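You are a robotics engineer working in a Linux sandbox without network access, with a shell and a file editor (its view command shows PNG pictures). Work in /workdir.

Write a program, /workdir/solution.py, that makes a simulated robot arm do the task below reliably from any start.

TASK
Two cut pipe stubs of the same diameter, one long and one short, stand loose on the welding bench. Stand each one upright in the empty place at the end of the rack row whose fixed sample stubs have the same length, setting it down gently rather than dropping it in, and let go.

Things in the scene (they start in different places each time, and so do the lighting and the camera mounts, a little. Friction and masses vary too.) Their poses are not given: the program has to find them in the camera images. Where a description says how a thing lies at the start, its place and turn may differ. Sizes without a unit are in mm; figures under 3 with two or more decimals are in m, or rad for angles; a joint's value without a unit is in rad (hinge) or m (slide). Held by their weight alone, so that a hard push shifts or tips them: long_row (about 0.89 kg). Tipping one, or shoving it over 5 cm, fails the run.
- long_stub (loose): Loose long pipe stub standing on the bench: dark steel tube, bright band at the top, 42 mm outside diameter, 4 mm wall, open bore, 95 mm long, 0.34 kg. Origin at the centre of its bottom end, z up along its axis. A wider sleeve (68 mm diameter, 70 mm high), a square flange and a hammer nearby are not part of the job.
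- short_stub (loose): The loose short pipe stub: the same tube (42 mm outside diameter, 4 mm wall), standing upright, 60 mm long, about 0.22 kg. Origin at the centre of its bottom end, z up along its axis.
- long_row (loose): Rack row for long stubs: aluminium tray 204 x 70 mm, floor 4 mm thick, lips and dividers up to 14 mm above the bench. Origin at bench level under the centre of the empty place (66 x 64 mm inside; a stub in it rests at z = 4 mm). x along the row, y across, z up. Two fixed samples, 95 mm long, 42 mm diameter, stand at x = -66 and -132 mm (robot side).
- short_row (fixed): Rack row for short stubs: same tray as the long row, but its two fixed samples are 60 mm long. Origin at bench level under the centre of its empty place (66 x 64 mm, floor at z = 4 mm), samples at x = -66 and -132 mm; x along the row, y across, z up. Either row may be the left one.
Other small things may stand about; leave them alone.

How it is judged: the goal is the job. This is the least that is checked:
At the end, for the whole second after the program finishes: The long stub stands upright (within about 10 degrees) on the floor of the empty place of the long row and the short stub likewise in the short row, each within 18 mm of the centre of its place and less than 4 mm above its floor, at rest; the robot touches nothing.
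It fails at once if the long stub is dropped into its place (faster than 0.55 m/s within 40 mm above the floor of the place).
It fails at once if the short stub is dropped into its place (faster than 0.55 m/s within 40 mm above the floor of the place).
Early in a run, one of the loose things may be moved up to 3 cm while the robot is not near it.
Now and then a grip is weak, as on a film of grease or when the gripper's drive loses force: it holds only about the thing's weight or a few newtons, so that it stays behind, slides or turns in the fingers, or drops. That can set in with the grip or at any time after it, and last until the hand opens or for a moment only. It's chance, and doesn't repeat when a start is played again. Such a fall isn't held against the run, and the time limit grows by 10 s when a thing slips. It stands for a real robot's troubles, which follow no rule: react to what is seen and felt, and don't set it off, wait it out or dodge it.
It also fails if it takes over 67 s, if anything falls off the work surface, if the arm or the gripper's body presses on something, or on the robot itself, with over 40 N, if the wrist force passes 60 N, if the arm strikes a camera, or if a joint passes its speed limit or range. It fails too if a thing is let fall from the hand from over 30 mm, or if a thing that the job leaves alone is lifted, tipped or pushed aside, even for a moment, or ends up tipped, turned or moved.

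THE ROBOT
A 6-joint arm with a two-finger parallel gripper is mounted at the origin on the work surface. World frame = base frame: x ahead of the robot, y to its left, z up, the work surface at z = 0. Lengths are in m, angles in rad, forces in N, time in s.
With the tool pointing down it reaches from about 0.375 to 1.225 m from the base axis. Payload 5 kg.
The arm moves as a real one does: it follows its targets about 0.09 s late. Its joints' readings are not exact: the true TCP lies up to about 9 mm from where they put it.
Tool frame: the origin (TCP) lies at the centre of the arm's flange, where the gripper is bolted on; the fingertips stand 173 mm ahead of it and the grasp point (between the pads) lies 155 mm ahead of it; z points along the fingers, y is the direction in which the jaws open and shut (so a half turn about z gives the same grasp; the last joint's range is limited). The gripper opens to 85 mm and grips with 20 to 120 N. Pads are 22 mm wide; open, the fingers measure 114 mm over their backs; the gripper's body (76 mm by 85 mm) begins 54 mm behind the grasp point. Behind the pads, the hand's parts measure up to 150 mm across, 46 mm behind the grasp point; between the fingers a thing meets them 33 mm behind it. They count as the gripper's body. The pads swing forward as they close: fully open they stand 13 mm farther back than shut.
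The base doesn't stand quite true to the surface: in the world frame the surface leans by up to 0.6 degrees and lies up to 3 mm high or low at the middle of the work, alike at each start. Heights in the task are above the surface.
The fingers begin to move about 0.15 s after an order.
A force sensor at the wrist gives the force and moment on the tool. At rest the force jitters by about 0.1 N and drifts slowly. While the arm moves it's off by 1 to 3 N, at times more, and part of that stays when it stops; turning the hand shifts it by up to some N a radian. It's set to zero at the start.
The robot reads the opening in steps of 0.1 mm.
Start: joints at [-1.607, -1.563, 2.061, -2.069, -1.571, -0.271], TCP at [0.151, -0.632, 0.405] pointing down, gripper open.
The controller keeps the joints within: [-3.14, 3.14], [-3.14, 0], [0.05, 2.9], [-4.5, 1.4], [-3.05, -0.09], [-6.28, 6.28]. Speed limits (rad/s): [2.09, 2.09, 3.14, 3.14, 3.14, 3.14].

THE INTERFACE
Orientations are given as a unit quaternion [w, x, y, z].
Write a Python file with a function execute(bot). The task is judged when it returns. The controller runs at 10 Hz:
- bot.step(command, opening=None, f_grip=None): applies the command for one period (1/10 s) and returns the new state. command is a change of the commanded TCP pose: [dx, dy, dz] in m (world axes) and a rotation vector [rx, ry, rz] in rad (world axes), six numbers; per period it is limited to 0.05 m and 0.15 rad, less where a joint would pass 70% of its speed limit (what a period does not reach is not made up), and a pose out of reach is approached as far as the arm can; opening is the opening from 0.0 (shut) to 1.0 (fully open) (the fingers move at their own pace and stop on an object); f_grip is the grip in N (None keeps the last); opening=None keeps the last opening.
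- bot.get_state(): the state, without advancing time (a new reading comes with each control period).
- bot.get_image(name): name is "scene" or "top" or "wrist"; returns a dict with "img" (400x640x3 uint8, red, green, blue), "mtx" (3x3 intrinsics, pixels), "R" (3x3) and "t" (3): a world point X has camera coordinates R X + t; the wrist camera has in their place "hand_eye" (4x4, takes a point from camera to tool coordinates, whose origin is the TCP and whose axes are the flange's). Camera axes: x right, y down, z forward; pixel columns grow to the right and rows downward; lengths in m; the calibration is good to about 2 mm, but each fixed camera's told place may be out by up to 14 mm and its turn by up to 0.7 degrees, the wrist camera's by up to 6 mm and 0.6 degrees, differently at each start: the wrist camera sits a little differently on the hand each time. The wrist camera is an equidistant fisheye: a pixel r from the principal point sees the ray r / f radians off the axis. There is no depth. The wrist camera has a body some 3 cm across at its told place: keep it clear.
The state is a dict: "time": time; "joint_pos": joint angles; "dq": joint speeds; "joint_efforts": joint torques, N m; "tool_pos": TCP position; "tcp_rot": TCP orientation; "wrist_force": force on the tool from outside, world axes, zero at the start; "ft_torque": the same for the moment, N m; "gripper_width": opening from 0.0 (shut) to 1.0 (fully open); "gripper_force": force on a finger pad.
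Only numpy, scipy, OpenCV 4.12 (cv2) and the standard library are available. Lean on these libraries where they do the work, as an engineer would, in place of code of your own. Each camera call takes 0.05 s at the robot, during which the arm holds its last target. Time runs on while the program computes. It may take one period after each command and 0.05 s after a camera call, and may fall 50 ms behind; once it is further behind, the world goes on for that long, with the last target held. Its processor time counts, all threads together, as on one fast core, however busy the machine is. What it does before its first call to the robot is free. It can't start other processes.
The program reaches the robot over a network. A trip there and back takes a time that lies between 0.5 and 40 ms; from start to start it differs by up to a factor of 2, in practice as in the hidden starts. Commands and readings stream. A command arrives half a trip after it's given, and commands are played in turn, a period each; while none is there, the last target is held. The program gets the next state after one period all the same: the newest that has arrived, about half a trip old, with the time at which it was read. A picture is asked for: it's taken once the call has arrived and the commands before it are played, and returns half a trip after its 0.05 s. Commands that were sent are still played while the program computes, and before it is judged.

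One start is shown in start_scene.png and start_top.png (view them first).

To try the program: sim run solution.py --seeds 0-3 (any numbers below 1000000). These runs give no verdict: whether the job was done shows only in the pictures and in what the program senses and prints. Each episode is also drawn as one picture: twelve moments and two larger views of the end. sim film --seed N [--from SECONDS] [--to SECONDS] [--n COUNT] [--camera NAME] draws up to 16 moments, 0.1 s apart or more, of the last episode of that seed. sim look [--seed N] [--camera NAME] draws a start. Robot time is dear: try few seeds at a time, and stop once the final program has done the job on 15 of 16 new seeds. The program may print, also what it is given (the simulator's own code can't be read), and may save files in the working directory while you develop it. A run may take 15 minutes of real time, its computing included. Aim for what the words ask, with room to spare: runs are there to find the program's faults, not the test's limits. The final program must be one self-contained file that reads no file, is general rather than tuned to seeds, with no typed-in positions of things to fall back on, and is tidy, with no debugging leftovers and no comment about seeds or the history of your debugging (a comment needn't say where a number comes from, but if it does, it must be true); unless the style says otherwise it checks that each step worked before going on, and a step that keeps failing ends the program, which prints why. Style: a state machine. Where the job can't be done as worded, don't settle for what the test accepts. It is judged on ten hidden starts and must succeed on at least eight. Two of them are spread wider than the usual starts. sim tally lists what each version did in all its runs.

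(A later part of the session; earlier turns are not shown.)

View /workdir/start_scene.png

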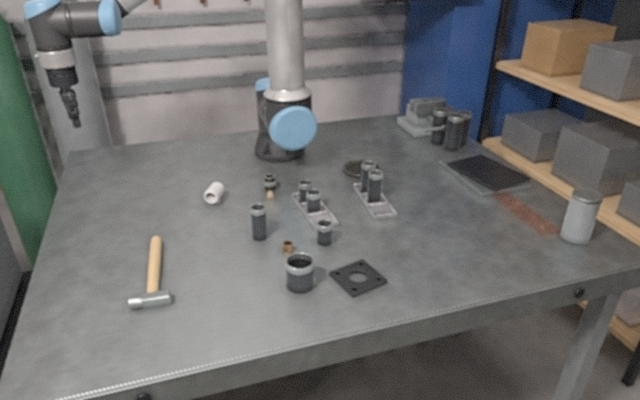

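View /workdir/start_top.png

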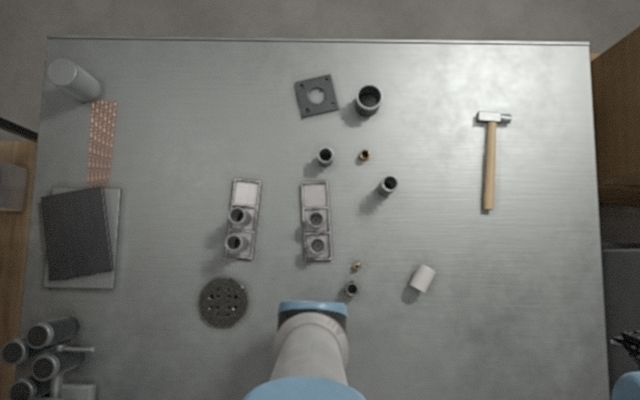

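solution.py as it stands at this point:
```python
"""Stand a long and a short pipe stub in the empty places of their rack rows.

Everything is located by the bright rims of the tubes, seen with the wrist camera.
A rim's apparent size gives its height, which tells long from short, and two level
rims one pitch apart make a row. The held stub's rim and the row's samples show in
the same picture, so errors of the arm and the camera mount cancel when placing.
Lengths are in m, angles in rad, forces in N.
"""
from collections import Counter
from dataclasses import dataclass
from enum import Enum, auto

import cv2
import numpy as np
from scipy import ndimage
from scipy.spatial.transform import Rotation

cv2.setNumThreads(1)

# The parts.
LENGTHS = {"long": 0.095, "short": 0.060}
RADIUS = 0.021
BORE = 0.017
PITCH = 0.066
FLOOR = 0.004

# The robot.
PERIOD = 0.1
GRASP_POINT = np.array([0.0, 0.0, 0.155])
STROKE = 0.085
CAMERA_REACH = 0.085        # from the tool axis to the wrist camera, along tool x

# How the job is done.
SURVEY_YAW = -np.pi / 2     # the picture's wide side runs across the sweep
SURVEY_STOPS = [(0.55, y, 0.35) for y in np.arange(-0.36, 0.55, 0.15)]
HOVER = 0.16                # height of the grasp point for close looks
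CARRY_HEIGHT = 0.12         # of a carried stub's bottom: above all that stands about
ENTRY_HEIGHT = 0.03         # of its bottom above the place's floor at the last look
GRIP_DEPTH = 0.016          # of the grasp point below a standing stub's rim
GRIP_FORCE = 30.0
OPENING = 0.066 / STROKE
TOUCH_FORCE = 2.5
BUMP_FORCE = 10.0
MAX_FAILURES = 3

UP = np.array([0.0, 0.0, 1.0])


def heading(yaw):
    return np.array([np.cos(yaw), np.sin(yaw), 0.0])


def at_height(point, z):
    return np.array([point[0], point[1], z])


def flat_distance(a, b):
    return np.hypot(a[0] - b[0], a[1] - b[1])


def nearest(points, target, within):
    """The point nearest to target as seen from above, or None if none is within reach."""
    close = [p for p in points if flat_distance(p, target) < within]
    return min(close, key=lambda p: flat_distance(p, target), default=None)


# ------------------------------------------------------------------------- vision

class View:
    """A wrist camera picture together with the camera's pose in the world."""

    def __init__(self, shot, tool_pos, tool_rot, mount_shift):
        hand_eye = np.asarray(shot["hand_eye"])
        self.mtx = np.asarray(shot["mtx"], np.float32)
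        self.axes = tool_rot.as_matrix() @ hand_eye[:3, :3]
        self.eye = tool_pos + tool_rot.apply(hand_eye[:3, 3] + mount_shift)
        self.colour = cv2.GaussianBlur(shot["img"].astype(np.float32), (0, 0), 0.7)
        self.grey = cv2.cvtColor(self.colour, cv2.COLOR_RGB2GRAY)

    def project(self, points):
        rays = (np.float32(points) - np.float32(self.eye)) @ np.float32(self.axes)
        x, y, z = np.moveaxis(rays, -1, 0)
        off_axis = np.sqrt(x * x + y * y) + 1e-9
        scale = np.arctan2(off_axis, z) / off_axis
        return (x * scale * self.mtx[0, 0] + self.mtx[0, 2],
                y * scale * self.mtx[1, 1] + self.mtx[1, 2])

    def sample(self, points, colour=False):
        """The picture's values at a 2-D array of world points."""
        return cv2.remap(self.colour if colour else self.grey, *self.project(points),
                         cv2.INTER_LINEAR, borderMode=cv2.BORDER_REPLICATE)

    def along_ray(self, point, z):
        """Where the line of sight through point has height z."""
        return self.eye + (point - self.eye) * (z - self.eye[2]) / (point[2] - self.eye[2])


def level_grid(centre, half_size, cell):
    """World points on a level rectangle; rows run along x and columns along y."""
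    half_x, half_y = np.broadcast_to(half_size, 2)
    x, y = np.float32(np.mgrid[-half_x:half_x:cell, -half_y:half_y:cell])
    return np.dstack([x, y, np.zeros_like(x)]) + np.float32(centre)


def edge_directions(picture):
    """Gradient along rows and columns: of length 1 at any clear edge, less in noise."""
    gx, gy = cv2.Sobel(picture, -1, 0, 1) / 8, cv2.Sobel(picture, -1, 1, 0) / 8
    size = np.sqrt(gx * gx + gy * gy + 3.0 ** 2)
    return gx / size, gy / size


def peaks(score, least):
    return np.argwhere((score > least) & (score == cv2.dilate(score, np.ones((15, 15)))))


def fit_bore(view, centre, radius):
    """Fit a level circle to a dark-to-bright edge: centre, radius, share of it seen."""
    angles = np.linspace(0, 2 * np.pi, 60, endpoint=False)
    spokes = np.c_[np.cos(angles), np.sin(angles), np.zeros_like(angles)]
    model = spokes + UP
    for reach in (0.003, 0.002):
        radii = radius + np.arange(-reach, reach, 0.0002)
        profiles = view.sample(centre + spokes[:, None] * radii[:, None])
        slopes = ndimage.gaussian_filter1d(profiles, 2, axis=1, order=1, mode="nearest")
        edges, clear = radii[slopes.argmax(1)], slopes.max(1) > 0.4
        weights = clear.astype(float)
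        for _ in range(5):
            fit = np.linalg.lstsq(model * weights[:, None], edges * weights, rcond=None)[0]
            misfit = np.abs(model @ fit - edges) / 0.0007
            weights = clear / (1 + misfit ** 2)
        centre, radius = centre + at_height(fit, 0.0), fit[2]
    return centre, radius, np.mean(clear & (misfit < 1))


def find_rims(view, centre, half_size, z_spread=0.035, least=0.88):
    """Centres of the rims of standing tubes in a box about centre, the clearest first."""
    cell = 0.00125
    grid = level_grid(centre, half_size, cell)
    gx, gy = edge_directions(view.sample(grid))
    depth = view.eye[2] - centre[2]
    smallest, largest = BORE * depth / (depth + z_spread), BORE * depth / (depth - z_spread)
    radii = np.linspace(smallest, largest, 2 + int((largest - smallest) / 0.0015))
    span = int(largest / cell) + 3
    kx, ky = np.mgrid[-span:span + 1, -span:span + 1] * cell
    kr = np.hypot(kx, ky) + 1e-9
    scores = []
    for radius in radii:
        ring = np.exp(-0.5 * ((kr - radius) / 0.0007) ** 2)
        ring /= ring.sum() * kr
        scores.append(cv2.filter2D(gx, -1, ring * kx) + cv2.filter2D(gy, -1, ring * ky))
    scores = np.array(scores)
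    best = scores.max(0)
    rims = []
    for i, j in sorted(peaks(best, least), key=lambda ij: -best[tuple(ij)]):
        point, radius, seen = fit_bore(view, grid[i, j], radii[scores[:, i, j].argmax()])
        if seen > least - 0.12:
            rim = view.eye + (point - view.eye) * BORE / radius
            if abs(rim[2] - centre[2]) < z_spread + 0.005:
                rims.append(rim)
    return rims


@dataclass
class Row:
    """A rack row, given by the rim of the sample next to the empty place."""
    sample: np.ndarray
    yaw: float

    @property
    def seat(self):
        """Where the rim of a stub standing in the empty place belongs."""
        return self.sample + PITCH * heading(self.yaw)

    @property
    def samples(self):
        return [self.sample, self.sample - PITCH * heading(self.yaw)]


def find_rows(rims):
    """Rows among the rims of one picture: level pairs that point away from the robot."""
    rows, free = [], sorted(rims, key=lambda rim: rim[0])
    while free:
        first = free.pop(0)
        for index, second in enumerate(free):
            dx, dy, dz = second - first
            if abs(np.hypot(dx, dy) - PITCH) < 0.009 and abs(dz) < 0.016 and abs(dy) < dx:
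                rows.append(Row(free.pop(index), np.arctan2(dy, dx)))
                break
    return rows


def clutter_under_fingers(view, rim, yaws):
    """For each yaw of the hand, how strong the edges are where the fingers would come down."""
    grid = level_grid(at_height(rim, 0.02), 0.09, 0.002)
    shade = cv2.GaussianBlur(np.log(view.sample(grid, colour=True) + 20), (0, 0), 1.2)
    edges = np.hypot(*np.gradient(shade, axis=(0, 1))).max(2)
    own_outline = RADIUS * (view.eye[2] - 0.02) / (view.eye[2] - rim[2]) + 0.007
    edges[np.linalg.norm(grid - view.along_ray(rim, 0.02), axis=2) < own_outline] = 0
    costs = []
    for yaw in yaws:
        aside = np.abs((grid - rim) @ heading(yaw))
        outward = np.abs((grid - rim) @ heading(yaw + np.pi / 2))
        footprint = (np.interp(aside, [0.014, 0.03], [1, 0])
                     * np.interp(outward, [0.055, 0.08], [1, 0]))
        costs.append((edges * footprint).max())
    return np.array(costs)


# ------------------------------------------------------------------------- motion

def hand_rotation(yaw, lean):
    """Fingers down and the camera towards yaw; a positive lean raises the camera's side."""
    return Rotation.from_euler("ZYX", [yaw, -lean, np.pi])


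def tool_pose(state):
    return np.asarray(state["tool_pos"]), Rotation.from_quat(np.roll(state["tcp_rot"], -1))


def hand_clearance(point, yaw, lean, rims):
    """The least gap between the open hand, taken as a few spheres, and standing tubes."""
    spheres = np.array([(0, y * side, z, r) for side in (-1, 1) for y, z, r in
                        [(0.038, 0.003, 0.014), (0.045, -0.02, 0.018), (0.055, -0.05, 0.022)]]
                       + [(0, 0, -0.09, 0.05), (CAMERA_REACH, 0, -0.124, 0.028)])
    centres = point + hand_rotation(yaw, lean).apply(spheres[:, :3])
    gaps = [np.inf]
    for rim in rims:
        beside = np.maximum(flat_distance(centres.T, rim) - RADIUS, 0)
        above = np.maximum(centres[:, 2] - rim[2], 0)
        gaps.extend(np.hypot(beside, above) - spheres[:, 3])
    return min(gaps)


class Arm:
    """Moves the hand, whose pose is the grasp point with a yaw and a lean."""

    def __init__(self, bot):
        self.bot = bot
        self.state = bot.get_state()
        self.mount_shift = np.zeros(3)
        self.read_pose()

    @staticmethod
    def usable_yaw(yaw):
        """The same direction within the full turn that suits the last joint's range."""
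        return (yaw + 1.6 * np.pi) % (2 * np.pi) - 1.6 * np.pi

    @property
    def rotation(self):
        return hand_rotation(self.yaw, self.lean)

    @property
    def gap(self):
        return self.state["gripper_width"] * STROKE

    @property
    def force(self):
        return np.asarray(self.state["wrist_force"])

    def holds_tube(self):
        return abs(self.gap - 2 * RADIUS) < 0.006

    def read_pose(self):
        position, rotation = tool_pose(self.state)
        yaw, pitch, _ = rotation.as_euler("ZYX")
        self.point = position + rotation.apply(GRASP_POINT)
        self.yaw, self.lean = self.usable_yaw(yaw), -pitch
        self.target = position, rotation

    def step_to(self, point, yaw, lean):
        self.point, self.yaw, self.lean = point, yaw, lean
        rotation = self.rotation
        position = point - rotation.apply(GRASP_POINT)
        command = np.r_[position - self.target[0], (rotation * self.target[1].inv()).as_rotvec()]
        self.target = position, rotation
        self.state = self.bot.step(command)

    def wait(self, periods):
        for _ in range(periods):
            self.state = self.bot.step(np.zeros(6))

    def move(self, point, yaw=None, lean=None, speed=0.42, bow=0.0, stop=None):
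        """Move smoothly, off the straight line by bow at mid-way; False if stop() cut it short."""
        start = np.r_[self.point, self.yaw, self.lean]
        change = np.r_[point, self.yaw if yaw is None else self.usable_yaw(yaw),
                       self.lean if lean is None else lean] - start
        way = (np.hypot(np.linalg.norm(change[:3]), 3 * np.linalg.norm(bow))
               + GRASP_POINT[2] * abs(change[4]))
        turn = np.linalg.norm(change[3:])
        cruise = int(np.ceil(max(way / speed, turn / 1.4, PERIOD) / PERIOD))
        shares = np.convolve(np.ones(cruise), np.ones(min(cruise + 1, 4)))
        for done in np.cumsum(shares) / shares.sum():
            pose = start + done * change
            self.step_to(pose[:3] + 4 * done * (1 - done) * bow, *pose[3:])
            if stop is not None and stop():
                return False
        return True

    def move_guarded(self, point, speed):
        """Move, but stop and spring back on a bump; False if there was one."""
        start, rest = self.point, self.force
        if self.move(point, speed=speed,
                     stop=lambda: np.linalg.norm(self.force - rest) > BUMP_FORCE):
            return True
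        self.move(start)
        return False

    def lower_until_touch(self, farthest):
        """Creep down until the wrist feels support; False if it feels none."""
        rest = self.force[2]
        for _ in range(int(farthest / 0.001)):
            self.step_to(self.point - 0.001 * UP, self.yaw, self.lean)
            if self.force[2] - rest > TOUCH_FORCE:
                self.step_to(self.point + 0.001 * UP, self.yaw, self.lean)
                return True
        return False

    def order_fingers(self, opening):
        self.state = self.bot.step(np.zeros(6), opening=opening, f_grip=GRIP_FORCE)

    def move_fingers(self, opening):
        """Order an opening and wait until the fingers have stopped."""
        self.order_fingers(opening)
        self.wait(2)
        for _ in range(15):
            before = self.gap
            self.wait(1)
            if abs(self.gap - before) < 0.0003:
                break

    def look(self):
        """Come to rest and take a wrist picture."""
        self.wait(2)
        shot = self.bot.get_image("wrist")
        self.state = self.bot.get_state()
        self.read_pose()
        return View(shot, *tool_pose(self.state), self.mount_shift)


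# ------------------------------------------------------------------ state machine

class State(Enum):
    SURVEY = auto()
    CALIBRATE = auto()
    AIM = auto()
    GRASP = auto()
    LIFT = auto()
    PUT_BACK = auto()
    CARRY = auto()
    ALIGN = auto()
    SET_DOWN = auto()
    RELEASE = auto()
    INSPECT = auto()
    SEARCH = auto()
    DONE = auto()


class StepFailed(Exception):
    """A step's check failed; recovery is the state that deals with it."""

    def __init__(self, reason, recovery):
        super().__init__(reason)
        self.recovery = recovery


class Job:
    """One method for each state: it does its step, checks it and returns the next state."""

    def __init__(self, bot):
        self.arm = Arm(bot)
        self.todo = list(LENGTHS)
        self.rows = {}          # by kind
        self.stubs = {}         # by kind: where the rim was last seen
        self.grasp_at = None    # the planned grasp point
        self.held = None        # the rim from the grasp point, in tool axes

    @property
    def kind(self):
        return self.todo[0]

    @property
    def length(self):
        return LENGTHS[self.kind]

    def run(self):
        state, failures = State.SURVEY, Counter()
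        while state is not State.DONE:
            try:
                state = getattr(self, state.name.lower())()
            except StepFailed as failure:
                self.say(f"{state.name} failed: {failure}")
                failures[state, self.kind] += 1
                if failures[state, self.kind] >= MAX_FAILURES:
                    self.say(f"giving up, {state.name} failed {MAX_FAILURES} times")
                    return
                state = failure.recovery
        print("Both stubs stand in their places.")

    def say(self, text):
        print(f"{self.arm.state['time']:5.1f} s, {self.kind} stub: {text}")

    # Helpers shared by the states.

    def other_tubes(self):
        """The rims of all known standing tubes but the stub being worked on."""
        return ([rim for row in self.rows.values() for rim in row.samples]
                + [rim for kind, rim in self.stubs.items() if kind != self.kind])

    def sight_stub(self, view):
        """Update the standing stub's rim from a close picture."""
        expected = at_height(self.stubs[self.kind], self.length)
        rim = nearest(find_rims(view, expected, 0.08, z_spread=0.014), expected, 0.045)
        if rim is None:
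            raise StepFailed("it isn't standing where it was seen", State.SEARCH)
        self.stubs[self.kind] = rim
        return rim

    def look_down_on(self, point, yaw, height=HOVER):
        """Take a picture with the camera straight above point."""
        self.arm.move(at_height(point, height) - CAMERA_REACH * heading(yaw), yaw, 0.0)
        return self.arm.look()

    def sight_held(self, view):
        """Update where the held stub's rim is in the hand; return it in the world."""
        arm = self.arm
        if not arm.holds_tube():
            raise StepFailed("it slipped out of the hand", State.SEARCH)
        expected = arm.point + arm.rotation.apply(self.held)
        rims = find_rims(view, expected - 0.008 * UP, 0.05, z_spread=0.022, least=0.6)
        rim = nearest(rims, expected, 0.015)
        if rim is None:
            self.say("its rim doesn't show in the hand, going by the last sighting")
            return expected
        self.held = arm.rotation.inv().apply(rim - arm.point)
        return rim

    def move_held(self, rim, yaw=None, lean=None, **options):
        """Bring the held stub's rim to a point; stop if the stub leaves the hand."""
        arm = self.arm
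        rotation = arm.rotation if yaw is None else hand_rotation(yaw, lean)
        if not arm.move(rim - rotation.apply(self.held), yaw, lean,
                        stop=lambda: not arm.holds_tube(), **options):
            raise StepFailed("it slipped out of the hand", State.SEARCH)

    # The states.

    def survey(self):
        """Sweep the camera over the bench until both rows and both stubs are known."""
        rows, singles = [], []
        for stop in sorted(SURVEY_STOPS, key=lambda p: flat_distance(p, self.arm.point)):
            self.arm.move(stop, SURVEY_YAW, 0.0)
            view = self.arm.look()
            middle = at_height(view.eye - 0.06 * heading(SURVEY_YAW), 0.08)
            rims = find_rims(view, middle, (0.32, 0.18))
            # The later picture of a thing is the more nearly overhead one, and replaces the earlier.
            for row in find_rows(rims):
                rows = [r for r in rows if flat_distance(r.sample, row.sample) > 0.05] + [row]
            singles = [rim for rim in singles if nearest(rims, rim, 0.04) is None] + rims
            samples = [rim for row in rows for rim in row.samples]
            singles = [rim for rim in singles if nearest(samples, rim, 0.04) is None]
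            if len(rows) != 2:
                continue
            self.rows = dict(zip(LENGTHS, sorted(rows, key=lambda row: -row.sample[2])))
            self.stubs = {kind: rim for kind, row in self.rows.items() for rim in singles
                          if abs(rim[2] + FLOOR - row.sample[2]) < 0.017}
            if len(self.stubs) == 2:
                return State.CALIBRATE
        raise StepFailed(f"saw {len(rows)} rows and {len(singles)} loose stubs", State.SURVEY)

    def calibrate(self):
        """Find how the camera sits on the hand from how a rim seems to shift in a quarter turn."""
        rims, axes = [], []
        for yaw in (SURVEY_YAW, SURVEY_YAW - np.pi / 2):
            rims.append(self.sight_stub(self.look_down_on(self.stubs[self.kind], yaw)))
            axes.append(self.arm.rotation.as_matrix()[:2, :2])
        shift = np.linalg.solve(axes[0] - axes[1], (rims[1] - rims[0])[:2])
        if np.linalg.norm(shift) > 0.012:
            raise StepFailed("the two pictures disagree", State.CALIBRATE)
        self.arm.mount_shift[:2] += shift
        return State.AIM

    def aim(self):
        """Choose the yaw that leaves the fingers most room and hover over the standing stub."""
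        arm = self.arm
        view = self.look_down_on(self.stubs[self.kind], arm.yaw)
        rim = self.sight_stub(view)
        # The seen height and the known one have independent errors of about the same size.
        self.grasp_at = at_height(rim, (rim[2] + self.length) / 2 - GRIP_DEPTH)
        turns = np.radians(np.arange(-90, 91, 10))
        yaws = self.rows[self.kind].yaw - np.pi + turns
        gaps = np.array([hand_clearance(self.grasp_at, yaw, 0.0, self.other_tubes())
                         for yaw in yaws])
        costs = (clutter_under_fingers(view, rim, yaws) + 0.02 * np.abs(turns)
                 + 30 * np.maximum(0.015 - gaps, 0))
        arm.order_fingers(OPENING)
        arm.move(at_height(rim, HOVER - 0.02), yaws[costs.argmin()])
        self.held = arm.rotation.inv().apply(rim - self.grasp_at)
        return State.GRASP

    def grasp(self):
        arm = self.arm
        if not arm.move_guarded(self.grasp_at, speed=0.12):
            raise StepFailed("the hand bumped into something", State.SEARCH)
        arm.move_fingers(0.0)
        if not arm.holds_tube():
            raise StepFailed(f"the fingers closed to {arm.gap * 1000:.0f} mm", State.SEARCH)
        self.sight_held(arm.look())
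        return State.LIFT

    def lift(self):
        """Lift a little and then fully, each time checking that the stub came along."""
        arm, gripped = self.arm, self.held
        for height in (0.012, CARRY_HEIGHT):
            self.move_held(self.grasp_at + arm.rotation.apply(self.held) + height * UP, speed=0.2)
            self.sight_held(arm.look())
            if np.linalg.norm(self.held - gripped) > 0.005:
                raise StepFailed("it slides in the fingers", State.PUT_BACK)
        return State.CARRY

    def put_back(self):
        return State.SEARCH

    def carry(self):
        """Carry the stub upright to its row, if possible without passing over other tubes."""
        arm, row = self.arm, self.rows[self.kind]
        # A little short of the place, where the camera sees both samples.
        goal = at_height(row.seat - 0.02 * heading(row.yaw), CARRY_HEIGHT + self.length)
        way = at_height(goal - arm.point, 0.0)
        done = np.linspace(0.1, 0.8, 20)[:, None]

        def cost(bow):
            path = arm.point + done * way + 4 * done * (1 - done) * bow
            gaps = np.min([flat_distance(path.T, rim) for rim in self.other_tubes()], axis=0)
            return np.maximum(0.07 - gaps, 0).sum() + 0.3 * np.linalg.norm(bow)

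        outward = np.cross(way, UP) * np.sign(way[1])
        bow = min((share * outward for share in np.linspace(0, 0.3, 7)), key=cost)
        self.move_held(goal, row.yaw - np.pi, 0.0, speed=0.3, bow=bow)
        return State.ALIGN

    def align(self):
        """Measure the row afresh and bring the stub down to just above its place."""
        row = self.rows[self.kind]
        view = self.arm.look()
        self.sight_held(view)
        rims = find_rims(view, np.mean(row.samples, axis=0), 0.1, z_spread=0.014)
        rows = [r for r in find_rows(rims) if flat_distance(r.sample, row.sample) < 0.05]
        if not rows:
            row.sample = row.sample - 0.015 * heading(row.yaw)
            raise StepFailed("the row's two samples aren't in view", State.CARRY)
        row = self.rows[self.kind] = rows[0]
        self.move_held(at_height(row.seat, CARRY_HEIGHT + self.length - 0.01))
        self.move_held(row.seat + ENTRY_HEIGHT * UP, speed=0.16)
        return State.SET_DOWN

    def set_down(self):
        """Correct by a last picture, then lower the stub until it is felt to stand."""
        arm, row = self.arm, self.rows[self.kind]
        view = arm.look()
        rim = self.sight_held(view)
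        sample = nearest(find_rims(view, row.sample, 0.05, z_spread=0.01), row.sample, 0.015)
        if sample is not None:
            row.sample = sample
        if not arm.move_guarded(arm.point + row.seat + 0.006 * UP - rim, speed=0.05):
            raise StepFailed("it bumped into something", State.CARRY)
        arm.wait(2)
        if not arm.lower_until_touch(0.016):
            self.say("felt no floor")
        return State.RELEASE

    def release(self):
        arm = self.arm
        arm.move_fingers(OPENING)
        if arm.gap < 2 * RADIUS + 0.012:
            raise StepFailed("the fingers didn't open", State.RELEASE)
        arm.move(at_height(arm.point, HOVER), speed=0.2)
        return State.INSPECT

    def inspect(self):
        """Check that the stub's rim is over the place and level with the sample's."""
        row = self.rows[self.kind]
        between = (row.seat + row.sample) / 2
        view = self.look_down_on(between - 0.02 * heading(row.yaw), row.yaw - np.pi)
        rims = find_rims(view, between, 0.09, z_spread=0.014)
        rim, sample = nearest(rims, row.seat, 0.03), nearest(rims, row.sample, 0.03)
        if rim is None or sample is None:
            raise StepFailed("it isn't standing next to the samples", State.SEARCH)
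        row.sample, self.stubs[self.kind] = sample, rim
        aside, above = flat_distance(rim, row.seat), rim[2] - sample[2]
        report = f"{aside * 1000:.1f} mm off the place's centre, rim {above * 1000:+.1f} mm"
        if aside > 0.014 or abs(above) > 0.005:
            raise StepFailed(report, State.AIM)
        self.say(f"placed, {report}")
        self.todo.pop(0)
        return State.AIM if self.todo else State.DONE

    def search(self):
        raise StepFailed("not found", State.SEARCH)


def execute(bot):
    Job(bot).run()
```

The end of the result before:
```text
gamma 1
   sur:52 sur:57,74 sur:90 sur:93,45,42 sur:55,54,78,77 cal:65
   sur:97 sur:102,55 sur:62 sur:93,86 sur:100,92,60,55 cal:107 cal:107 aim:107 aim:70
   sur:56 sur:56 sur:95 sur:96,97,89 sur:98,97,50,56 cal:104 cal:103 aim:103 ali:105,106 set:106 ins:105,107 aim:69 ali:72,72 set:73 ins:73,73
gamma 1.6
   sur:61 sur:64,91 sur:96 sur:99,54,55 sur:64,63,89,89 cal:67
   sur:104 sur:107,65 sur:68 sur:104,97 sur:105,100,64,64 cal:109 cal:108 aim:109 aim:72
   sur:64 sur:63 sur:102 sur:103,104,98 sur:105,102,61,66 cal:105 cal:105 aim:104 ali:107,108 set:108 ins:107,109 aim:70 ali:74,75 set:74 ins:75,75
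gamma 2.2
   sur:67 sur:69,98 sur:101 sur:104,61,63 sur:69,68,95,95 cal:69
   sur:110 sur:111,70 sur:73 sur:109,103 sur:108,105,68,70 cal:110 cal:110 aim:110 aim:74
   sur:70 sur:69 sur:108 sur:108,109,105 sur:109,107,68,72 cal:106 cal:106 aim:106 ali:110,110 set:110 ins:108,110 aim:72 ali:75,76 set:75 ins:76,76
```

```bash
cd /workdir; python3 - <<'E'
s=open('solution.py').read()
def rep(a,b):
    global s
    assert s.count(a)==1,a
    s=s.replace(a,b)
def between(a,b,new):
    global s
    i=s.index(a); j=s.index(b,i); s=s[:i]+new+s[j:]

rep('''Lengths are in m, angles in rad, forces in N.
"""
''','''A stub that slides in the fingers is put back and gripped again. One that falls is
looked for, and if it lies on its side it is picked up with the hand leaning.
Lengths are in m, angles in rad, forces in N.
"""
import copy
''')
rep("from scipy import ndimage\n","from scipy import ndimage, optimize\n")
rep("PITCH = 0.066\nFLOOR = 0.004\n","BAND = 0.014                # width of the bright band at the top end\nPITCH = 0.066               # from place to place in a row\n")
rep("BORE = 0.017\n","BORE = 0.017                # inside radius\n")
between("SURVEY_STOPS =","UP = np",'''SURVEY_STOPS = [(0.55, y, 0.35) for y in np.arange(-0.36, 0.55, 0.15)]
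SEARCH_HEIGHT = 0.30        # of the grasp point when looking for a lost stub
HOVER = 0.16                # height of the grasp point for close looks
CARRY_HEIGHT = 0.125        # of a carried stub's bottom: above all that stands about
ENTRY_HEIGHT = 0.026        # of its bottom above the place's floor at the last look
GRIP_DEPTH = 0.019          # of the grasp point below a standing stub's rim
LYING_GRIP_DEPTHS = {"long": 0.030, "short": 0.022}
LYING_LEANS = np.radians([-30, -25, -20])
GRIP_FORCE = 25.0
LYING_GRIP_FORCE = 45.0
OPENING = 0.066 / STROKE
TOUCH_FORCE = 2.5
BUMP_FORCE = 10.0
MAX_FAILURES = 3

''')
rep('''        return self.eye + (point - self.eye) * (z - self.eye[2]) / (point[2] - self.eye[2])
''','''        return self.eye + (point - self.eye) * (z - self.eye[2]) / (point[2] - self.eye[2])

    def seen_from(self, origin, rotation):
        """The same view in the frame whose coordinates are rotation * (world - origin)."""
        view = copy.copy(self)
        view.axes, view.eye = rotation.as_matrix() @ self.axes, rotation.apply(self.eye - origin)
        return view
''')
between("        profiles = view.sample(centre + spokes","        weights = clear.astype",'''        profiles = view.sample(centre + spokes[:, None] * radii[:, None])
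        # The edge is placed in linear light, where glare on the rim doesn't shift it.
        slopes, light_slopes = ndimage.gaussian_filter1d(
            [profiles, profiles ** 2.2], 2, order=1, mode="nearest")
        edges, clear = radii[light_slopes.argmax(1)], slopes.max(1) > 0.3
''')
rep("def find_rims(view, centre, half_size, z_spread=0.035, least=0.88):","def find_rims(view, centre, half_size, z_spread, least=0.84):")
rep('''@dataclass
class Row:''','''def find_turned_rim(view, expected, to_upright, within):
    """The rim near expected of a tube that the rotation to_upright would stand up, or None."""
    rims = find_rims(view.seen_from(expected, to_upright), -0.006 * UP, 0.055, 0.022, least=0.65)
    offset = nearest(rims, np.zeros(3), within)
    return None if offset is None else expected + to_upright.inv().apply(offset)


def lying_match(view, centre, yaw, length):
    """How well (up to 1) the picture shows a stub lying at centre with its band towards yaw."""
    axis, to_eye = heading(yaw), view.eye - centre
    side = np.cross(axis, to_eye)
    side /= np.linalg.norm(side)
    front = np.cross(side, axis)
    angles = np.linspace(-1.1, 1.1, 12)[:, None]
    band = length / 2 - BAND

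    def flanks(start, end):
        line = np.linspace(start + 0.002, end - 0.002, len(angles))[:, None] * axis
        return [(line + RADIUS * normal, normal) for normal in (side, -side)]

    def arc(along, normal, far=False):
        bulge = -front if far else front
        return [(along * axis + RADIUS * (np.cos(angles) * bulge + np.sin(angles) * side), normal)]

    dark_body = (flanks(-length / 2, band) + arc(band, axis)
                 + arc(-length / 2, -axis, far=to_eye @ axis < -length / 2))
    bright_band = flanks(band, length / 2) + arc(length / 2, axis, far=to_eye @ axis > length / 2)
    points, normals = map(np.array, zip(*dark_body, *bright_band))
    across = 0.0012 * normals[:, None]
    steps = view.sample(centre + points + across) - view.sample(centre + points - across)
    scores = steps / np.hypot(steps, 7.0)
    # The band may be brighter or darker than the bench behind it.
    return 0.75 * scores[:len(dark_body)].mean() + 0.25 * np.abs(scores[len(dark_body):]).mean()


def find_lying(view, centre, half_size, length, standing):
    """Centre and yaw (towards the band) of a stub lying near centre, or None."""
    cell, half_body = 0.002, (length - BAND) / 2
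    grid = level_grid(at_height(centre, 1.4 * RADIUS), half_size, cell)
    gx, gy = edge_directions(view.sample(grid))
    kx, ky = np.mgrid[-26:27, -26:27] * cell
    yaws, scores = np.linspace(0, np.pi, 24, endpoint=False), []
    for yaw in yaws:
        cos, sin = np.cos(yaw), np.sin(yaw)
        u, v = cos * kx + sin * ky, cos * ky - sin * kx
        ends = np.sign(u) * np.exp(-((abs(u) - half_body) / cell) ** 2) * (abs(v) < RADIUS)
        sides = np.sign(v) * np.exp(-((abs(v) - RADIUS) / cell) ** 2) * (abs(u) < half_body)
        scores.append((cv2.filter2D(gx, -1, cos * ends - sin * sides)
                       + cv2.filter2D(gy, -1, sin * ends + cos * sides))
                      / (abs(ends) + abs(sides)).sum())
    scores = np.array(scores)
    best = scores.max(0)
    # Seen at a slant, a standing tube looks much like a lying one.
    look_alikes = [view.along_ray(at_height(rim, rim[2] / 2), grid[0, 0, 2]) for rim in standing]
    spots = [(i, j) for i, j in peaks(best, 0.5) if nearest(look_alikes, grid[i, j], 0.025) is None]

    def mismatch(pose):
        return -lying_match(view, at_height(pose, RADIUS), pose[2], length)

    fits = []
    for i, j in sorted(spots, key=lambda spot: -best[spot])[:4]:
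        for yaw in yaws[scores[:, i, j].argmax()] + np.array([0, np.pi]):
            start = min((np.r_[(grid[i, j] + (BAND / 2 + shift) * heading(yaw))[:2], yaw]
                         for shift in np.linspace(-0.009, 0.009, 7)), key=mismatch)
            simplex = start + np.vstack([np.zeros(3), np.diag([0.002, 0.002, 0.06])])
            fits.append(optimize.minimize(mismatch, start, method="Nelder-Mead",
                                          options={"initial_simplex": simplex, "maxfev": 50}))
    fit = min(fits, key=lambda fit: fit.fun, default=None)
    if fit is None or -fit.fun < 0.7:
        return None
    return at_height(fit.x, RADIUS), fit.x[2]


@dataclass
class Row:''')
rep('''    def order_fingers(self, opening):
        self.state = self.bot.step(np.zeros(6), opening=opening, f_grip=GRIP_FORCE)

    def move_fingers(self, opening):
        """Order an opening and wait until the fingers have stopped."""
        self.order_fingers(opening)''','''    def order_fingers(self, opening, force=GRIP_FORCE):
        self.state = self.bot.step(np.zeros(6), opening=opening, f_grip=force)

    def move_fingers(self, opening, force=GRIP_FORCE):
        """Order an opening and wait until the fingers have stopped."""
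        self.order_fingers(opening, force)''')
rep('''    def look(self):''','''    def back_off(self):
        """Draw the hand back along its fingers, then up to where it can move freely."""
        if self.point[2] < HOVER:
            if abs(self.lean) > 0.1:
                self.move(self.point - self.rotation.apply(0.04 * UP), speed=0.15)
            self.move(at_height(self.point, HOVER), speed=0.2)

    def look(self):''')
between("class State(Enum):","def execute(bot)",'''class State(Enum):
    SURVEY = auto()
    CALIBRATE = auto()
    AIM = auto()
    AIM_LYING = auto()
    GRASP = auto()
    LIFT = auto()
    PUT_BACK = auto()
    CARRY = auto()
    ALIGN = auto()
    SET_DOWN = auto()
    RELEASE = auto()
    INSPECT = auto()
    SEARCH = auto()
    DONE = auto()


class StepFailed(Exception):
    """A step's check failed; recovery is the state that deals with it."""

    def __init__(self, reason, recovery):
        super().__init__(reason)
        self.recovery = recovery


@dataclass
class Grip:
    """How the stub sits in the hand."""
    rim: np.ndarray             # from the grasp point, in tool axes
    taken_from: np.ndarray      # where the rim was in the world
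    upright_lean: float = 0.0   # the hand's lean at which the stub is upright
    force: float = GRIP_FORCE


class Job:
    """One method for each state: it does its step, checks it and returns the next state."""

    def __init__(self, bot):
        self.arm = Arm(bot)
        self.todo = list(LENGTHS)
        self.rows = {}          # by kind
        self.stubs = {}         # by kind: where the rim was last seen
        self.bench = 0.0        # the bench's height as the camera sees it
        self.grip = None
        self.lying = None       # centre and yaw of the stub, if it was found on its side

    @property
    def kind(self):
        return self.todo[0]

    @property
    def length(self):
        return LENGTHS[self.kind]

    @property
    def held_rim(self):
        return self.arm.point + self.arm.rotation.apply(self.grip.rim)

    def run(self):
        state, failures = State.SURVEY, Counter()
        while state is not State.DONE:
            try:
                state = getattr(self, state.name.lower())()
            except StepFailed as failure:
                self.say(f"{state.name} failed: {failure}")
                failures[state, self.kind] += 1
                if failures[state, self.kind] >= MAX_FAILURES:
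                    self.say(f"giving up, {state.name} failed {MAX_FAILURES} times")
                    return
                state = failure.recovery
        print("Both stubs stand in their places.")

    def say(self, text):
        print(f"{self.arm.state['time']:5.1f} s, {self.kind} stub: {text}")

    # Helpers shared by the states.

    def other_tubes(self):
        """The rims of all known standing tubes but the stub being worked on."""
        return ([rim for row in self.rows.values() for rim in row.samples]
                + [rim for kind, rim in self.stubs.items() if kind != self.kind])

    def next_for_standing(self):
        """A standing stub is checked if it is in its place, and fetched if not."""
        in_place = flat_distance(self.stubs[self.kind], self.rows[self.kind].seat) < 0.02
        return State.INSPECT if in_place else State.AIM

    def look_down_on(self, point, yaw, height=HOVER):
        """Take a picture with the camera straight above point."""
        self.arm.move(at_height(point, height) - CAMERA_REACH * heading(yaw), yaw, 0.0)
        return self.arm.look()

    def loose_rims(self, view, centre, half_size):
        """Rims of about the right height near centre that belong to no other known tube."""
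        rims = find_rims(view, at_height(centre, self.bench + self.length + 0.003), half_size, 0.015)
        return [rim for rim in rims if nearest(self.other_tubes(), rim, 0.035) is None]

    def sight_stub(self, view):
        """Update the standing stub's rim from a close picture."""
        expected = self.stubs[self.kind]
        rims = find_rims(view, at_height(expected, self.bench + self.length + 0.003), 0.08, 0.015)
        rim = nearest(rims, expected, 0.05)
        if rim is None:
            raise StepFailed("it isn't standing where it was seen", State.SEARCH)
        self.stubs[self.kind] = rim
        return rim

    def check_hold(self):
        self.stubs[self.kind] = self.held_rim
        if not self.arm.holds_tube():
            raise StepFailed("it slipped out of the hand", State.SEARCH)

    def sight_held(self, view):
        """Update where the rim is in the hand; False if it doesn't show where it could be."""
        arm = self.arm
        self.check_hold()
        to_upright = hand_rotation(arm.yaw, self.grip.upright_lean) * arm.rotation.inv()
        rim = find_turned_rim(view, self.held_rim, to_upright, 0.015)
        if rim is not None:
            self.grip.rim = arm.rotation.inv().apply(rim - arm.point)
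        return rim is not None

    def move_held(self, point, yaw=None, lean=None, **options):
        """Move the hand, stopping at once if the stub leaves it."""
        self.arm.move(point, yaw, lean, stop=lambda: not self.arm.holds_tube(), **options)
        self.check_hold()

    def lower_onto(self, rim):
        """Lower the held stub until it stands, its rim about at rim; False after a bump."""
        arm = self.arm
        if not arm.move_guarded(arm.point + rim + 0.005 * UP - self.held_rim, speed=0.04):
            return False
        arm.wait(2)
        self.check_hold()
        if not arm.lower_until_touch(0.014):
            # A weak grip can't press; the picture shows whether the stub has stopped sinking.
            if self.sight_held(arm.look()) and self.held_rim[2] < rim[2] - 0.006:
                arm.lower_until_touch(0.01)
        return True

    # The states.

    def survey(self):
        """Sweep the camera over the bench until both rows and both stubs are known."""
        rows, singles = [], []
        for stop in sorted(SURVEY_STOPS, key=lambda p: flat_distance(p, self.arm.point)):
            self.arm.move(stop, SURVEY_YAW, 0.0)
            view = self.arm.look()
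            middle = at_height(view.eye - 0.05 * heading(SURVEY_YAW), 0.085)
            rims = find_rims(view, middle, (0.32, 0.18), 0.04)
            # A later picture of a thing is taken from more nearly overhead and replaces the earlier.
            for row in find_rows(rims):
                rows = [r for r in rows if flat_distance(r.sample, row.sample) > 0.05] + [row]
            singles = [rim for rim in singles if nearest(rims, rim, 0.045) is None] + rims
            samples = [rim for row in rows for rim in row.samples]
            singles = [rim for rim in singles if nearest(samples, rim, 0.045) is None]
            if len(rows) == 2 and self.match_lengths(rows, singles):
                return State.CALIBRATE
        raise StepFailed(f"saw {len(rows)} rows and {len(singles)} loose stubs", State.SURVEY)

    def match_lengths(self, rows, singles):
        """Tell long from short; False unless there is a row and a stub of either length."""
        self.rows = dict(zip(LENGTHS, sorted(rows, key=lambda row: -row.sample[2])))
        floors = [row.sample[2] - LENGTHS[kind] for kind, row in self.rows.items()]
        self.bench = np.mean(floors) - FLOOR
        self.stubs = {}
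        for kind, length in LENGTHS.items():
            errors = [abs(rim[2] - self.bench - length) for rim in singles]
            if min(errors, default=np.inf) < 0.016:
                self.stubs[kind] = singles[np.argmin(errors)]
        return len(self.stubs) == 2 and np.ptp(floors) < 0.018

    def calibrate(self):
        """Find how the camera sits on the hand from how a rim seems to shift in a quarter turn."""
        rims, axes = [], []
        for yaw in (SURVEY_YAW, SURVEY_YAW - np.pi / 2):
            rims.append(self.sight_stub(self.look_down_on(self.stubs[self.kind], yaw)))
            axes.append(self.arm.rotation.as_matrix()[:2, :2])
        shift = np.linalg.solve(axes[0] - axes[1], (rims[1] - rims[0])[:2])
        if np.linalg.norm(shift) > 0.012:
            raise StepFailed("the two pictures disagree", State.CALIBRATE)
        self.arm.mount_shift[:2] += shift
        self.bench = np.mean(rims, axis=0)[2] - self.length
        return State.AIM

    def aim(self):
        """Bring the open fingers round the standing stub, at the yaw that leaves most room."""
        arm = self.arm
        view = self.look_down_on(self.stubs[self.kind], arm.yaw)
        rim = self.sight_stub(view)
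        point = rim - GRIP_DEPTH * UP
        turns = np.radians(np.arange(-180, 180, 10))
        yaws = self.rows[self.kind].yaw - np.pi + turns
        gaps = np.array([hand_clearance(point, yaw, 0.0, self.other_tubes()) for yaw in yaws])
        best = np.argmin(clutter_under_fingers(view, rim, yaws) + 0.02 * np.abs(turns)
                         + 30 * np.maximum(0.015 - gaps, 0))
        if gaps[best] < 0:
            raise StepFailed("there is no room for the hand", State.SEARCH)
        arm.order_fingers(OPENING)
        arm.move(at_height(rim, HOVER - 0.01), yaws[best])
        if not arm.move_guarded(point, speed=0.12):
            raise StepFailed("the hand bumped into something", State.SEARCH)
        self.grip = Grip(arm.rotation.inv().apply(rim - point), rim)
        return State.GRASP

    def aim_lying(self):
        """Bring the fingers round the lying stub, the hand leaning towards its top end."""
        arm, tubes = self.arm, self.other_tubes()
        centre, yaw = self.lying
        view = self.look_down_on(centre + 0.03 * heading(yaw), yaw)
        self.lying = find_lying(view, centre, 0.09, self.length, tubes)
        if self.lying is None:
            raise StepFailed("it isn't lying where it was seen", State.SEARCH)
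        centre, yaw = self.lying
        axis, depth = heading(yaw), LYING_GRIP_DEPTHS[self.kind]
        expected = view.along_ray(centre, self.bench + RADIUS) + self.length / 2 * axis
        point = expected - depth * axis
        lean = max(LYING_LEANS, key=lambda lean: min(hand_clearance(point, yaw, lean, tubes), 0.01))
        if hand_clearance(point, yaw, lean, tubes) < 0:
            raise StepFailed("there is no room for the hand", State.SEARCH)
        arm.order_fingers(OPENING)
        arm.move(point + 0.08 * UP, yaw, lean)
        to_upright = Rotation.from_rotvec(np.pi / 2 * np.cross(axis, UP))
        rim = find_turned_rim(arm.look(), expected, to_upright, 0.025)
        if rim is None or abs((rim - expected) @ axis) > 0.011:
            raise StepFailed("its top end doesn't show", State.SEARCH)
        if not arm.move_guarded(rim - depth * axis + 0.012 * UP, speed=0.1):
            raise StepFailed("the hand bumped into something", State.SEARCH)
        # Feel for the bench, then leave the pads room to swing forward as they close.
        arm.wait(2)
        arm.lower_until_touch(0.024)
        arm.move(arm.point + 0.008 * UP)
        self.grip = Grip(arm.rotation.inv().apply(rim - arm.point), rim,
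                         lean + np.pi / 2, LYING_GRIP_FORCE)
        return State.GRASP

    def grasp(self):
        """Close the fingers and check their gap and their force."""
        arm = self.arm
        arm.move_fingers(0.0, self.grip.force)
        if not arm.holds_tube():
            raise StepFailed(f"the fingers closed to {arm.gap * 1000:.0f} mm", State.SEARCH)
        self.sight_held(arm.look())
        self.grip.taken_from = self.held_rim
        if arm.state["gripper_force"] < self.grip.force / 2:
            arm.move_fingers(OPENING)
            raise StepFailed("the fingers don't press", State.GRASP)
        return State.LIFT

    def lift(self):
        """Lift a little and then fully, each time checking that the stub came along."""
        arm, gripped = self.arm, self.grip.rim
        for height in (arm.point[2] + 0.012, self.bench + CARRY_HEIGHT + self.length - GRIP_DEPTH):
            self.move_held(at_height(arm.point, height), speed=0.2)
            if not self.sight_held(arm.look()) or np.linalg.norm(self.grip.rim - gripped) > 0.004:
                raise StepFailed("it slides in the fingers", State.PUT_BACK)
        return State.CARRY

    def put_back(self):
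        """Set a sliding stub down where it was taken from, to grip it afresh."""
        arm, spot = self.arm, self.grip.taken_from
        height = self.held_rim[2] - spot[2]
        if height > ENTRY_HEIGHT:
            self.move_held(arm.point - (height - ENTRY_HEIGHT) * UP, speed=0.2)
            self.sight_held(arm.look())
        if not self.lower_onto(spot):
            arm.wait(2)
            arm.lower_until_touch(ENTRY_HEIGHT)
        self.stubs[self.kind] = spot
        arm.move_fingers(OPENING)
        arm.back_off()
        return State.SEARCH if self.grip.upright_lean else State.AIM

    def carry(self):
        """Carry the stub to its row, if possible without passing over other tubes."""
        arm, row = self.arm, self.rows[self.kind]
        height = self.bench + CARRY_HEIGHT + self.length - GRIP_DEPTH
        if arm.point[2] < height - 0.005:
            self.move_held(at_height(arm.point, height), speed=0.2)
        # A little short of the place, where the camera sees both samples.
        goal = at_height(row.seat - 0.02 * heading(row.yaw), height)
        way = at_height(goal - arm.point, 0.0)
        done = np.linspace(0.1, 0.8, 20)[:, None]

        def cost(bow):
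            path = arm.point + done * way + 4 * done * (1 - done) * bow
            gaps = np.min([flat_distance(path.T, rim) for rim in self.other_tubes()], axis=0)
            return np.maximum(0.07 - gaps, 0).sum() + 0.3 * np.linalg.norm(bow)

        outward = np.cross(way, UP) * np.sign(way[1])
        bow = min((share * outward for share in np.linspace(0, 0.3, 7)), key=cost)
        self.move_held(goal, row.yaw - np.pi, 0.0, speed=0.3, bow=bow)
        return State.ALIGN

    def align(self):
        """Measure the row afresh and bring the stub, upright, to just above its place."""
        arm, row = self.arm, self.rows[self.kind]
        view = arm.look()
        self.sight_held(view)
        rims = find_rims(view, np.mean(row.samples, axis=0), 0.11, 0.015)
        rows = [r for r in find_rows(rims) if flat_distance(r.sample, row.sample) < 0.06]
        if not rows:
            row.sample = row.sample - 0.02 * heading(row.yaw)
            raise StepFailed("the row's two samples aren't in view", State.CARRY)
        row = self.rows[self.kind] = rows[0]
        yaw, lean = row.yaw - np.pi, self.grip.upright_lean
        entry = row.seat + ENTRY_HEIGHT * UP - hand_rotation(yaw, lean).apply(self.grip.rim)
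        self.move_held(at_height(entry, arm.point[2]), yaw, lean)
        self.move_held(entry, speed=0.16)
        return State.SET_DOWN

    def set_down(self):
        """Correct by a last picture, then lower the stub until it stands."""
        row = self.rows[self.kind]
        view = self.arm.look()
        self.sight_held(view)
        sample = nearest(find_rims(view, row.sample, 0.05, 0.01, least=0.7), row.sample, 0.015)
        if sample is not None:
            row.sample = sample
        if not self.lower_onto(row.seat):
            raise StepFailed("it bumped into something", State.CARRY)
        return State.RELEASE

    def release(self):
        arm = self.arm
        arm.move_fingers(OPENING)
        if arm.gap < 2 * RADIUS + 0.012:
            raise StepFailed("the fingers didn't open", State.RELEASE)
        arm.back_off()
        return State.INSPECT

    def inspect(self):
        """Check that the stub's rim is over the place and level with the sample's."""
        row = self.rows[self.kind]
        between = (row.seat + row.sample) / 2
        view = self.look_down_on(row.sample, row.yaw - np.pi)
        rims = find_rims(view, between, 0.09, 0.015, least=0.78)
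        rim, sample = nearest(rims, row.seat, 0.03), nearest(rims, row.sample, 0.03)
        if rim is None or sample is None:
            raise StepFailed("it isn't standing next to the samples", State.SEARCH)
        row.sample, self.stubs[self.kind] = sample, rim
        aside, above = flat_distance(rim, row.seat), rim[2] - sample[2]
        report = f"{aside * 1000:.1f} mm off the place's centre, rim {above * 1000:+.1f} mm"
        if aside > 0.014 or abs(above) > 0.005:
            raise StepFailed(report, State.AIM)
        self.say(f"placed, {report}")
        self.todo.pop(0)
        return self.next_for_standing() if self.todo else State.DONE

    def search(self):
        """Look for a lost stub, standing or lying, first where it was last and then all round."""
        arm, last = self.arm, self.stubs[self.kind]
        # A fall may have disturbed the other stub too, so that one is checked again.
        self.todo[1:] = [kind for kind in LENGTHS if kind != self.kind]
        arm.move_fingers(OPENING)
        arm.back_off()
        arm.order_fingers(1.0)
        for offset in SEARCH_OFFSETS:
            spot = at_height(last, 0.0) + at_height(offset, 0.0)
            spot *= max(1.0, NEAREST_LOOK / np.linalg.norm(spot))
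            view = self.look_down_on(spot, -np.pi, SEARCH_HEIGHT)
            middle, half_size = spot + 0.06 * heading(0.0), (0.18, 0.24)
            rim = nearest(self.loose_rims(view, middle, half_size), last, np.inf)
            if rim is not None:
                self.stubs[self.kind] = rim
                return self.next_for_standing()
            self.lying = find_lying(view, middle, half_size, self.length, self.other_tubes())
            if self.lying is not None:
                self.stubs[self.kind] = self.lying[0]
                return State.AIM_LYING
        raise StepFailed("it is nowhere to be seen", State.SEARCH)


''')
rep("PITCH = 0.066               # from place to place in a row\n","PITCH = 0.066               # from place to place in a row\nFLOOR = 0.004               # thickness of a row's floor\n")
rep("HOVER = 0.16 ","SEARCH_OFFSETS = [(-0.05, 0), (0.05, 0.13), (-0.15, 0.13), (-0.15, -0.13), (0.05, -0.13)]\nNEAREST_LOOK = 0.33         # from the base axis to the camera\nHOVER = 0.16 ")
rep("CARRY_HEIGHT = 0.125 ","CARRY_HEIGHT = 0.115 ")
open('solution.py','w').write(s)
E
cat > lytest.py <<'E'
import pickle,glob,solution as S,numpy as np,cv2,time,sys
np.set_printoptions(precision=0,suppress=True)
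om=S.optimize.minimize; F=[]
def mm(*a,**k): r=om(*a,**k); F.append(r); return r
S.optimize.minimize=mm
for tag,im,s,m in pickle.load(open(sys.argv[1],'rb'))[1]:
    if tag not in sys.argv[2:]: continue
    v=S.View(im,*S.tool_pose(s),m); o=[]
    for L in (.095,.06):
        F.clear(); t=time.process_time(); r=S.find_lying(v,v.eye+.15*v.axes[:,2],(.2,.22),L,[])
        F.sort(key=lambda f:f.fun)
        o.append(' '.join(f"{-f.fun:.2f}{f.x*[1e3,1e3,57.3]}" for f in F[:3]))
        if r and v.eye[2]<.2:
            ax=S.heading(r[1]); e=v.along_ray(r[0],.035)+L/2*ax
            q=S.find_turned_rim(v,e,S.Rotation.from_rotvec(np.pi/2*np.cross(ax,S.UP)),.025); o.append(f'RIM {None if q is None else q*1e3}')
    print(tag,' || '.join(o),f'{time.process_time()-t:.2f}s')
E
OPENBLAS_NUM_THREADS=1 python3 lytest.py data/run_a72aca.pkl lift survey;OPENBLAS_NUM_THREADS=1 python3 lytest.py data/run_d3ccd2.pkl survey
```

```text
survey 0.47[ 495. -459.  349.] 0.45[ 582. -303.  265.] 0.43[ 592. -316.  179.] || 0.54[ 705. -204.  157.] 0.53[ 590. -315.    6.] 0.51[ 707. -204.  339.] 0.18s
survey 0.54[ 544. -166.  168.] 0.52[ 634. -317.  165.] 0.46[ 558. -168.  344.] || 0.57[ 552. -167.  159.] 0.56[ 533. -163.  322.] 0.55[ 519. -152.  141.] 0.20s
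survey 0.58[ 555. -164.  346.] 0.56[ 542. -160.  168.] || 0.66[ 747. -188.   46.] 0.64[ 538. -158.  341.] 0.63[ 558. -162.  176.] 0.18s
survey 0.57[427. 200. 128.] 0.56[406. 174. 212.] 0.55[433. 192. 311.] || 0.55[441. 169. 182.] 0.54[438. 185. 130.] 0.54[443. 179. 312.] 0.19s
survey 0.68[417. 363.  -3.] 0.68[371. 194.   1.] 0.67[356. 193. 178.] || 0.69[441. 190. 174.] 0.69[374. 192. 174.] 0.67[434. 363.  -5.] 0.18s
lift 0.94[ 555. -324.   34.] 0.83[ 544. -331.  215.] 0.64[ 569. -344.   36.] || 0.76[ 541. -333.   35.] 0.76[ 570. -313.   32.] 0.74[ 557. -322.  212.] 0.19s
lift 0.85[ 556. -323.   38.] 0.72[ 544. -333.  217.] 0.63[ 298. -290.  179.] || 0.76[ 561. -320.  214.] 0.73[ 542. -334.   34.] 0.68[ 572. -312.   40.] 0.18s
lift 0.94[ 554. -323.   34.] 0.82[ 542. -331.  217.] 0.53[ 583. -332.  216.] || 0.75[ 570. -312.   34.] 0.74[ 558. -319.  215.] 0.73[ 537. -334.   38.] 0.18s
lift 0.86[ 551. -319.   34.] 0.78[ 541. -326.  215.] 0.68[ 568. -338.   36.] || 0.72[ 536. -330.   36.] 0.60[ 525. -337.  217.] 0.59[ 573. -323.  299.] 0.19s
lift 0.86[ 553. -324.   34.] 0.83[ 542. -332.  215.] 0.66[ 556. -321.  215.] || 0.76[ 538. -334.   36.] 0.76[ 557. -321.  212.] 0.72[ 319. -282.   86.] 0.18s
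survey 0.55[ 552. -402.  291.] 0.53[ 711. -475.   14.] 0.53[ 698. -478.  193.] || 0.60[ 554. -404.  105.] 0.58[ 546. -385.  294.] 0.58[ 558. -418.  288.] 0.19s
survey 0.70[575. -27.  91.] 0.67[576. -41. 278.] 0.63[579. -60. 102.] || 0.75[573. -39.  84.] 0.66[572. -53. 263.] 0.54[ 549. -379.  283.] 0.20s
survey 0.60[704.  35. 281.] 0.59[589. -81. 112.] 0.54[575. -42. 100.] || 0.64[581. -61. 111.] 0.57[586. -74. 292.] 0.54[711.  71.  14.] 0.19s
survey 0.71[439. 150. 165.] 0.68[479. 158. 108.] 0.66[482. 146. 288.] || 0.81[434. 152. 354.] 0.79[481. 142. 181.] 0.77[413. 154.   0.] 0.19s
survey 0.71[429. 321. 127.] 0.71[446. 289. 119.] 0.70[433. 316. 307.] || 0.73[442. 291. 184.] 0.70[490. 140. 118.] 0.65[460. 293.  -1.] 0.19s
Traceback (most recent call last):
  File "/workdir/lytest.py", line 15, in <module>
    q=S.find_turned_rim(v,e,S.Rotation.from_rotvec(np.pi/2*np.cross(ax,S.UP)),.025); o.append(f'RIM {None if q is None else q*1e3}')
  File "/workdir/solution.py", line 183, in find_turned_rim
    rims = find_rims(view.seen_from(expected, to_upright), -0.006 * UP, 0.055, 0.022, least=0.65)
  File "/workdir/solution.py", line 170, in find_rims
    best = scores.max(0)
ValueError: zero-size array to reduction operation maximum which has no identity
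```

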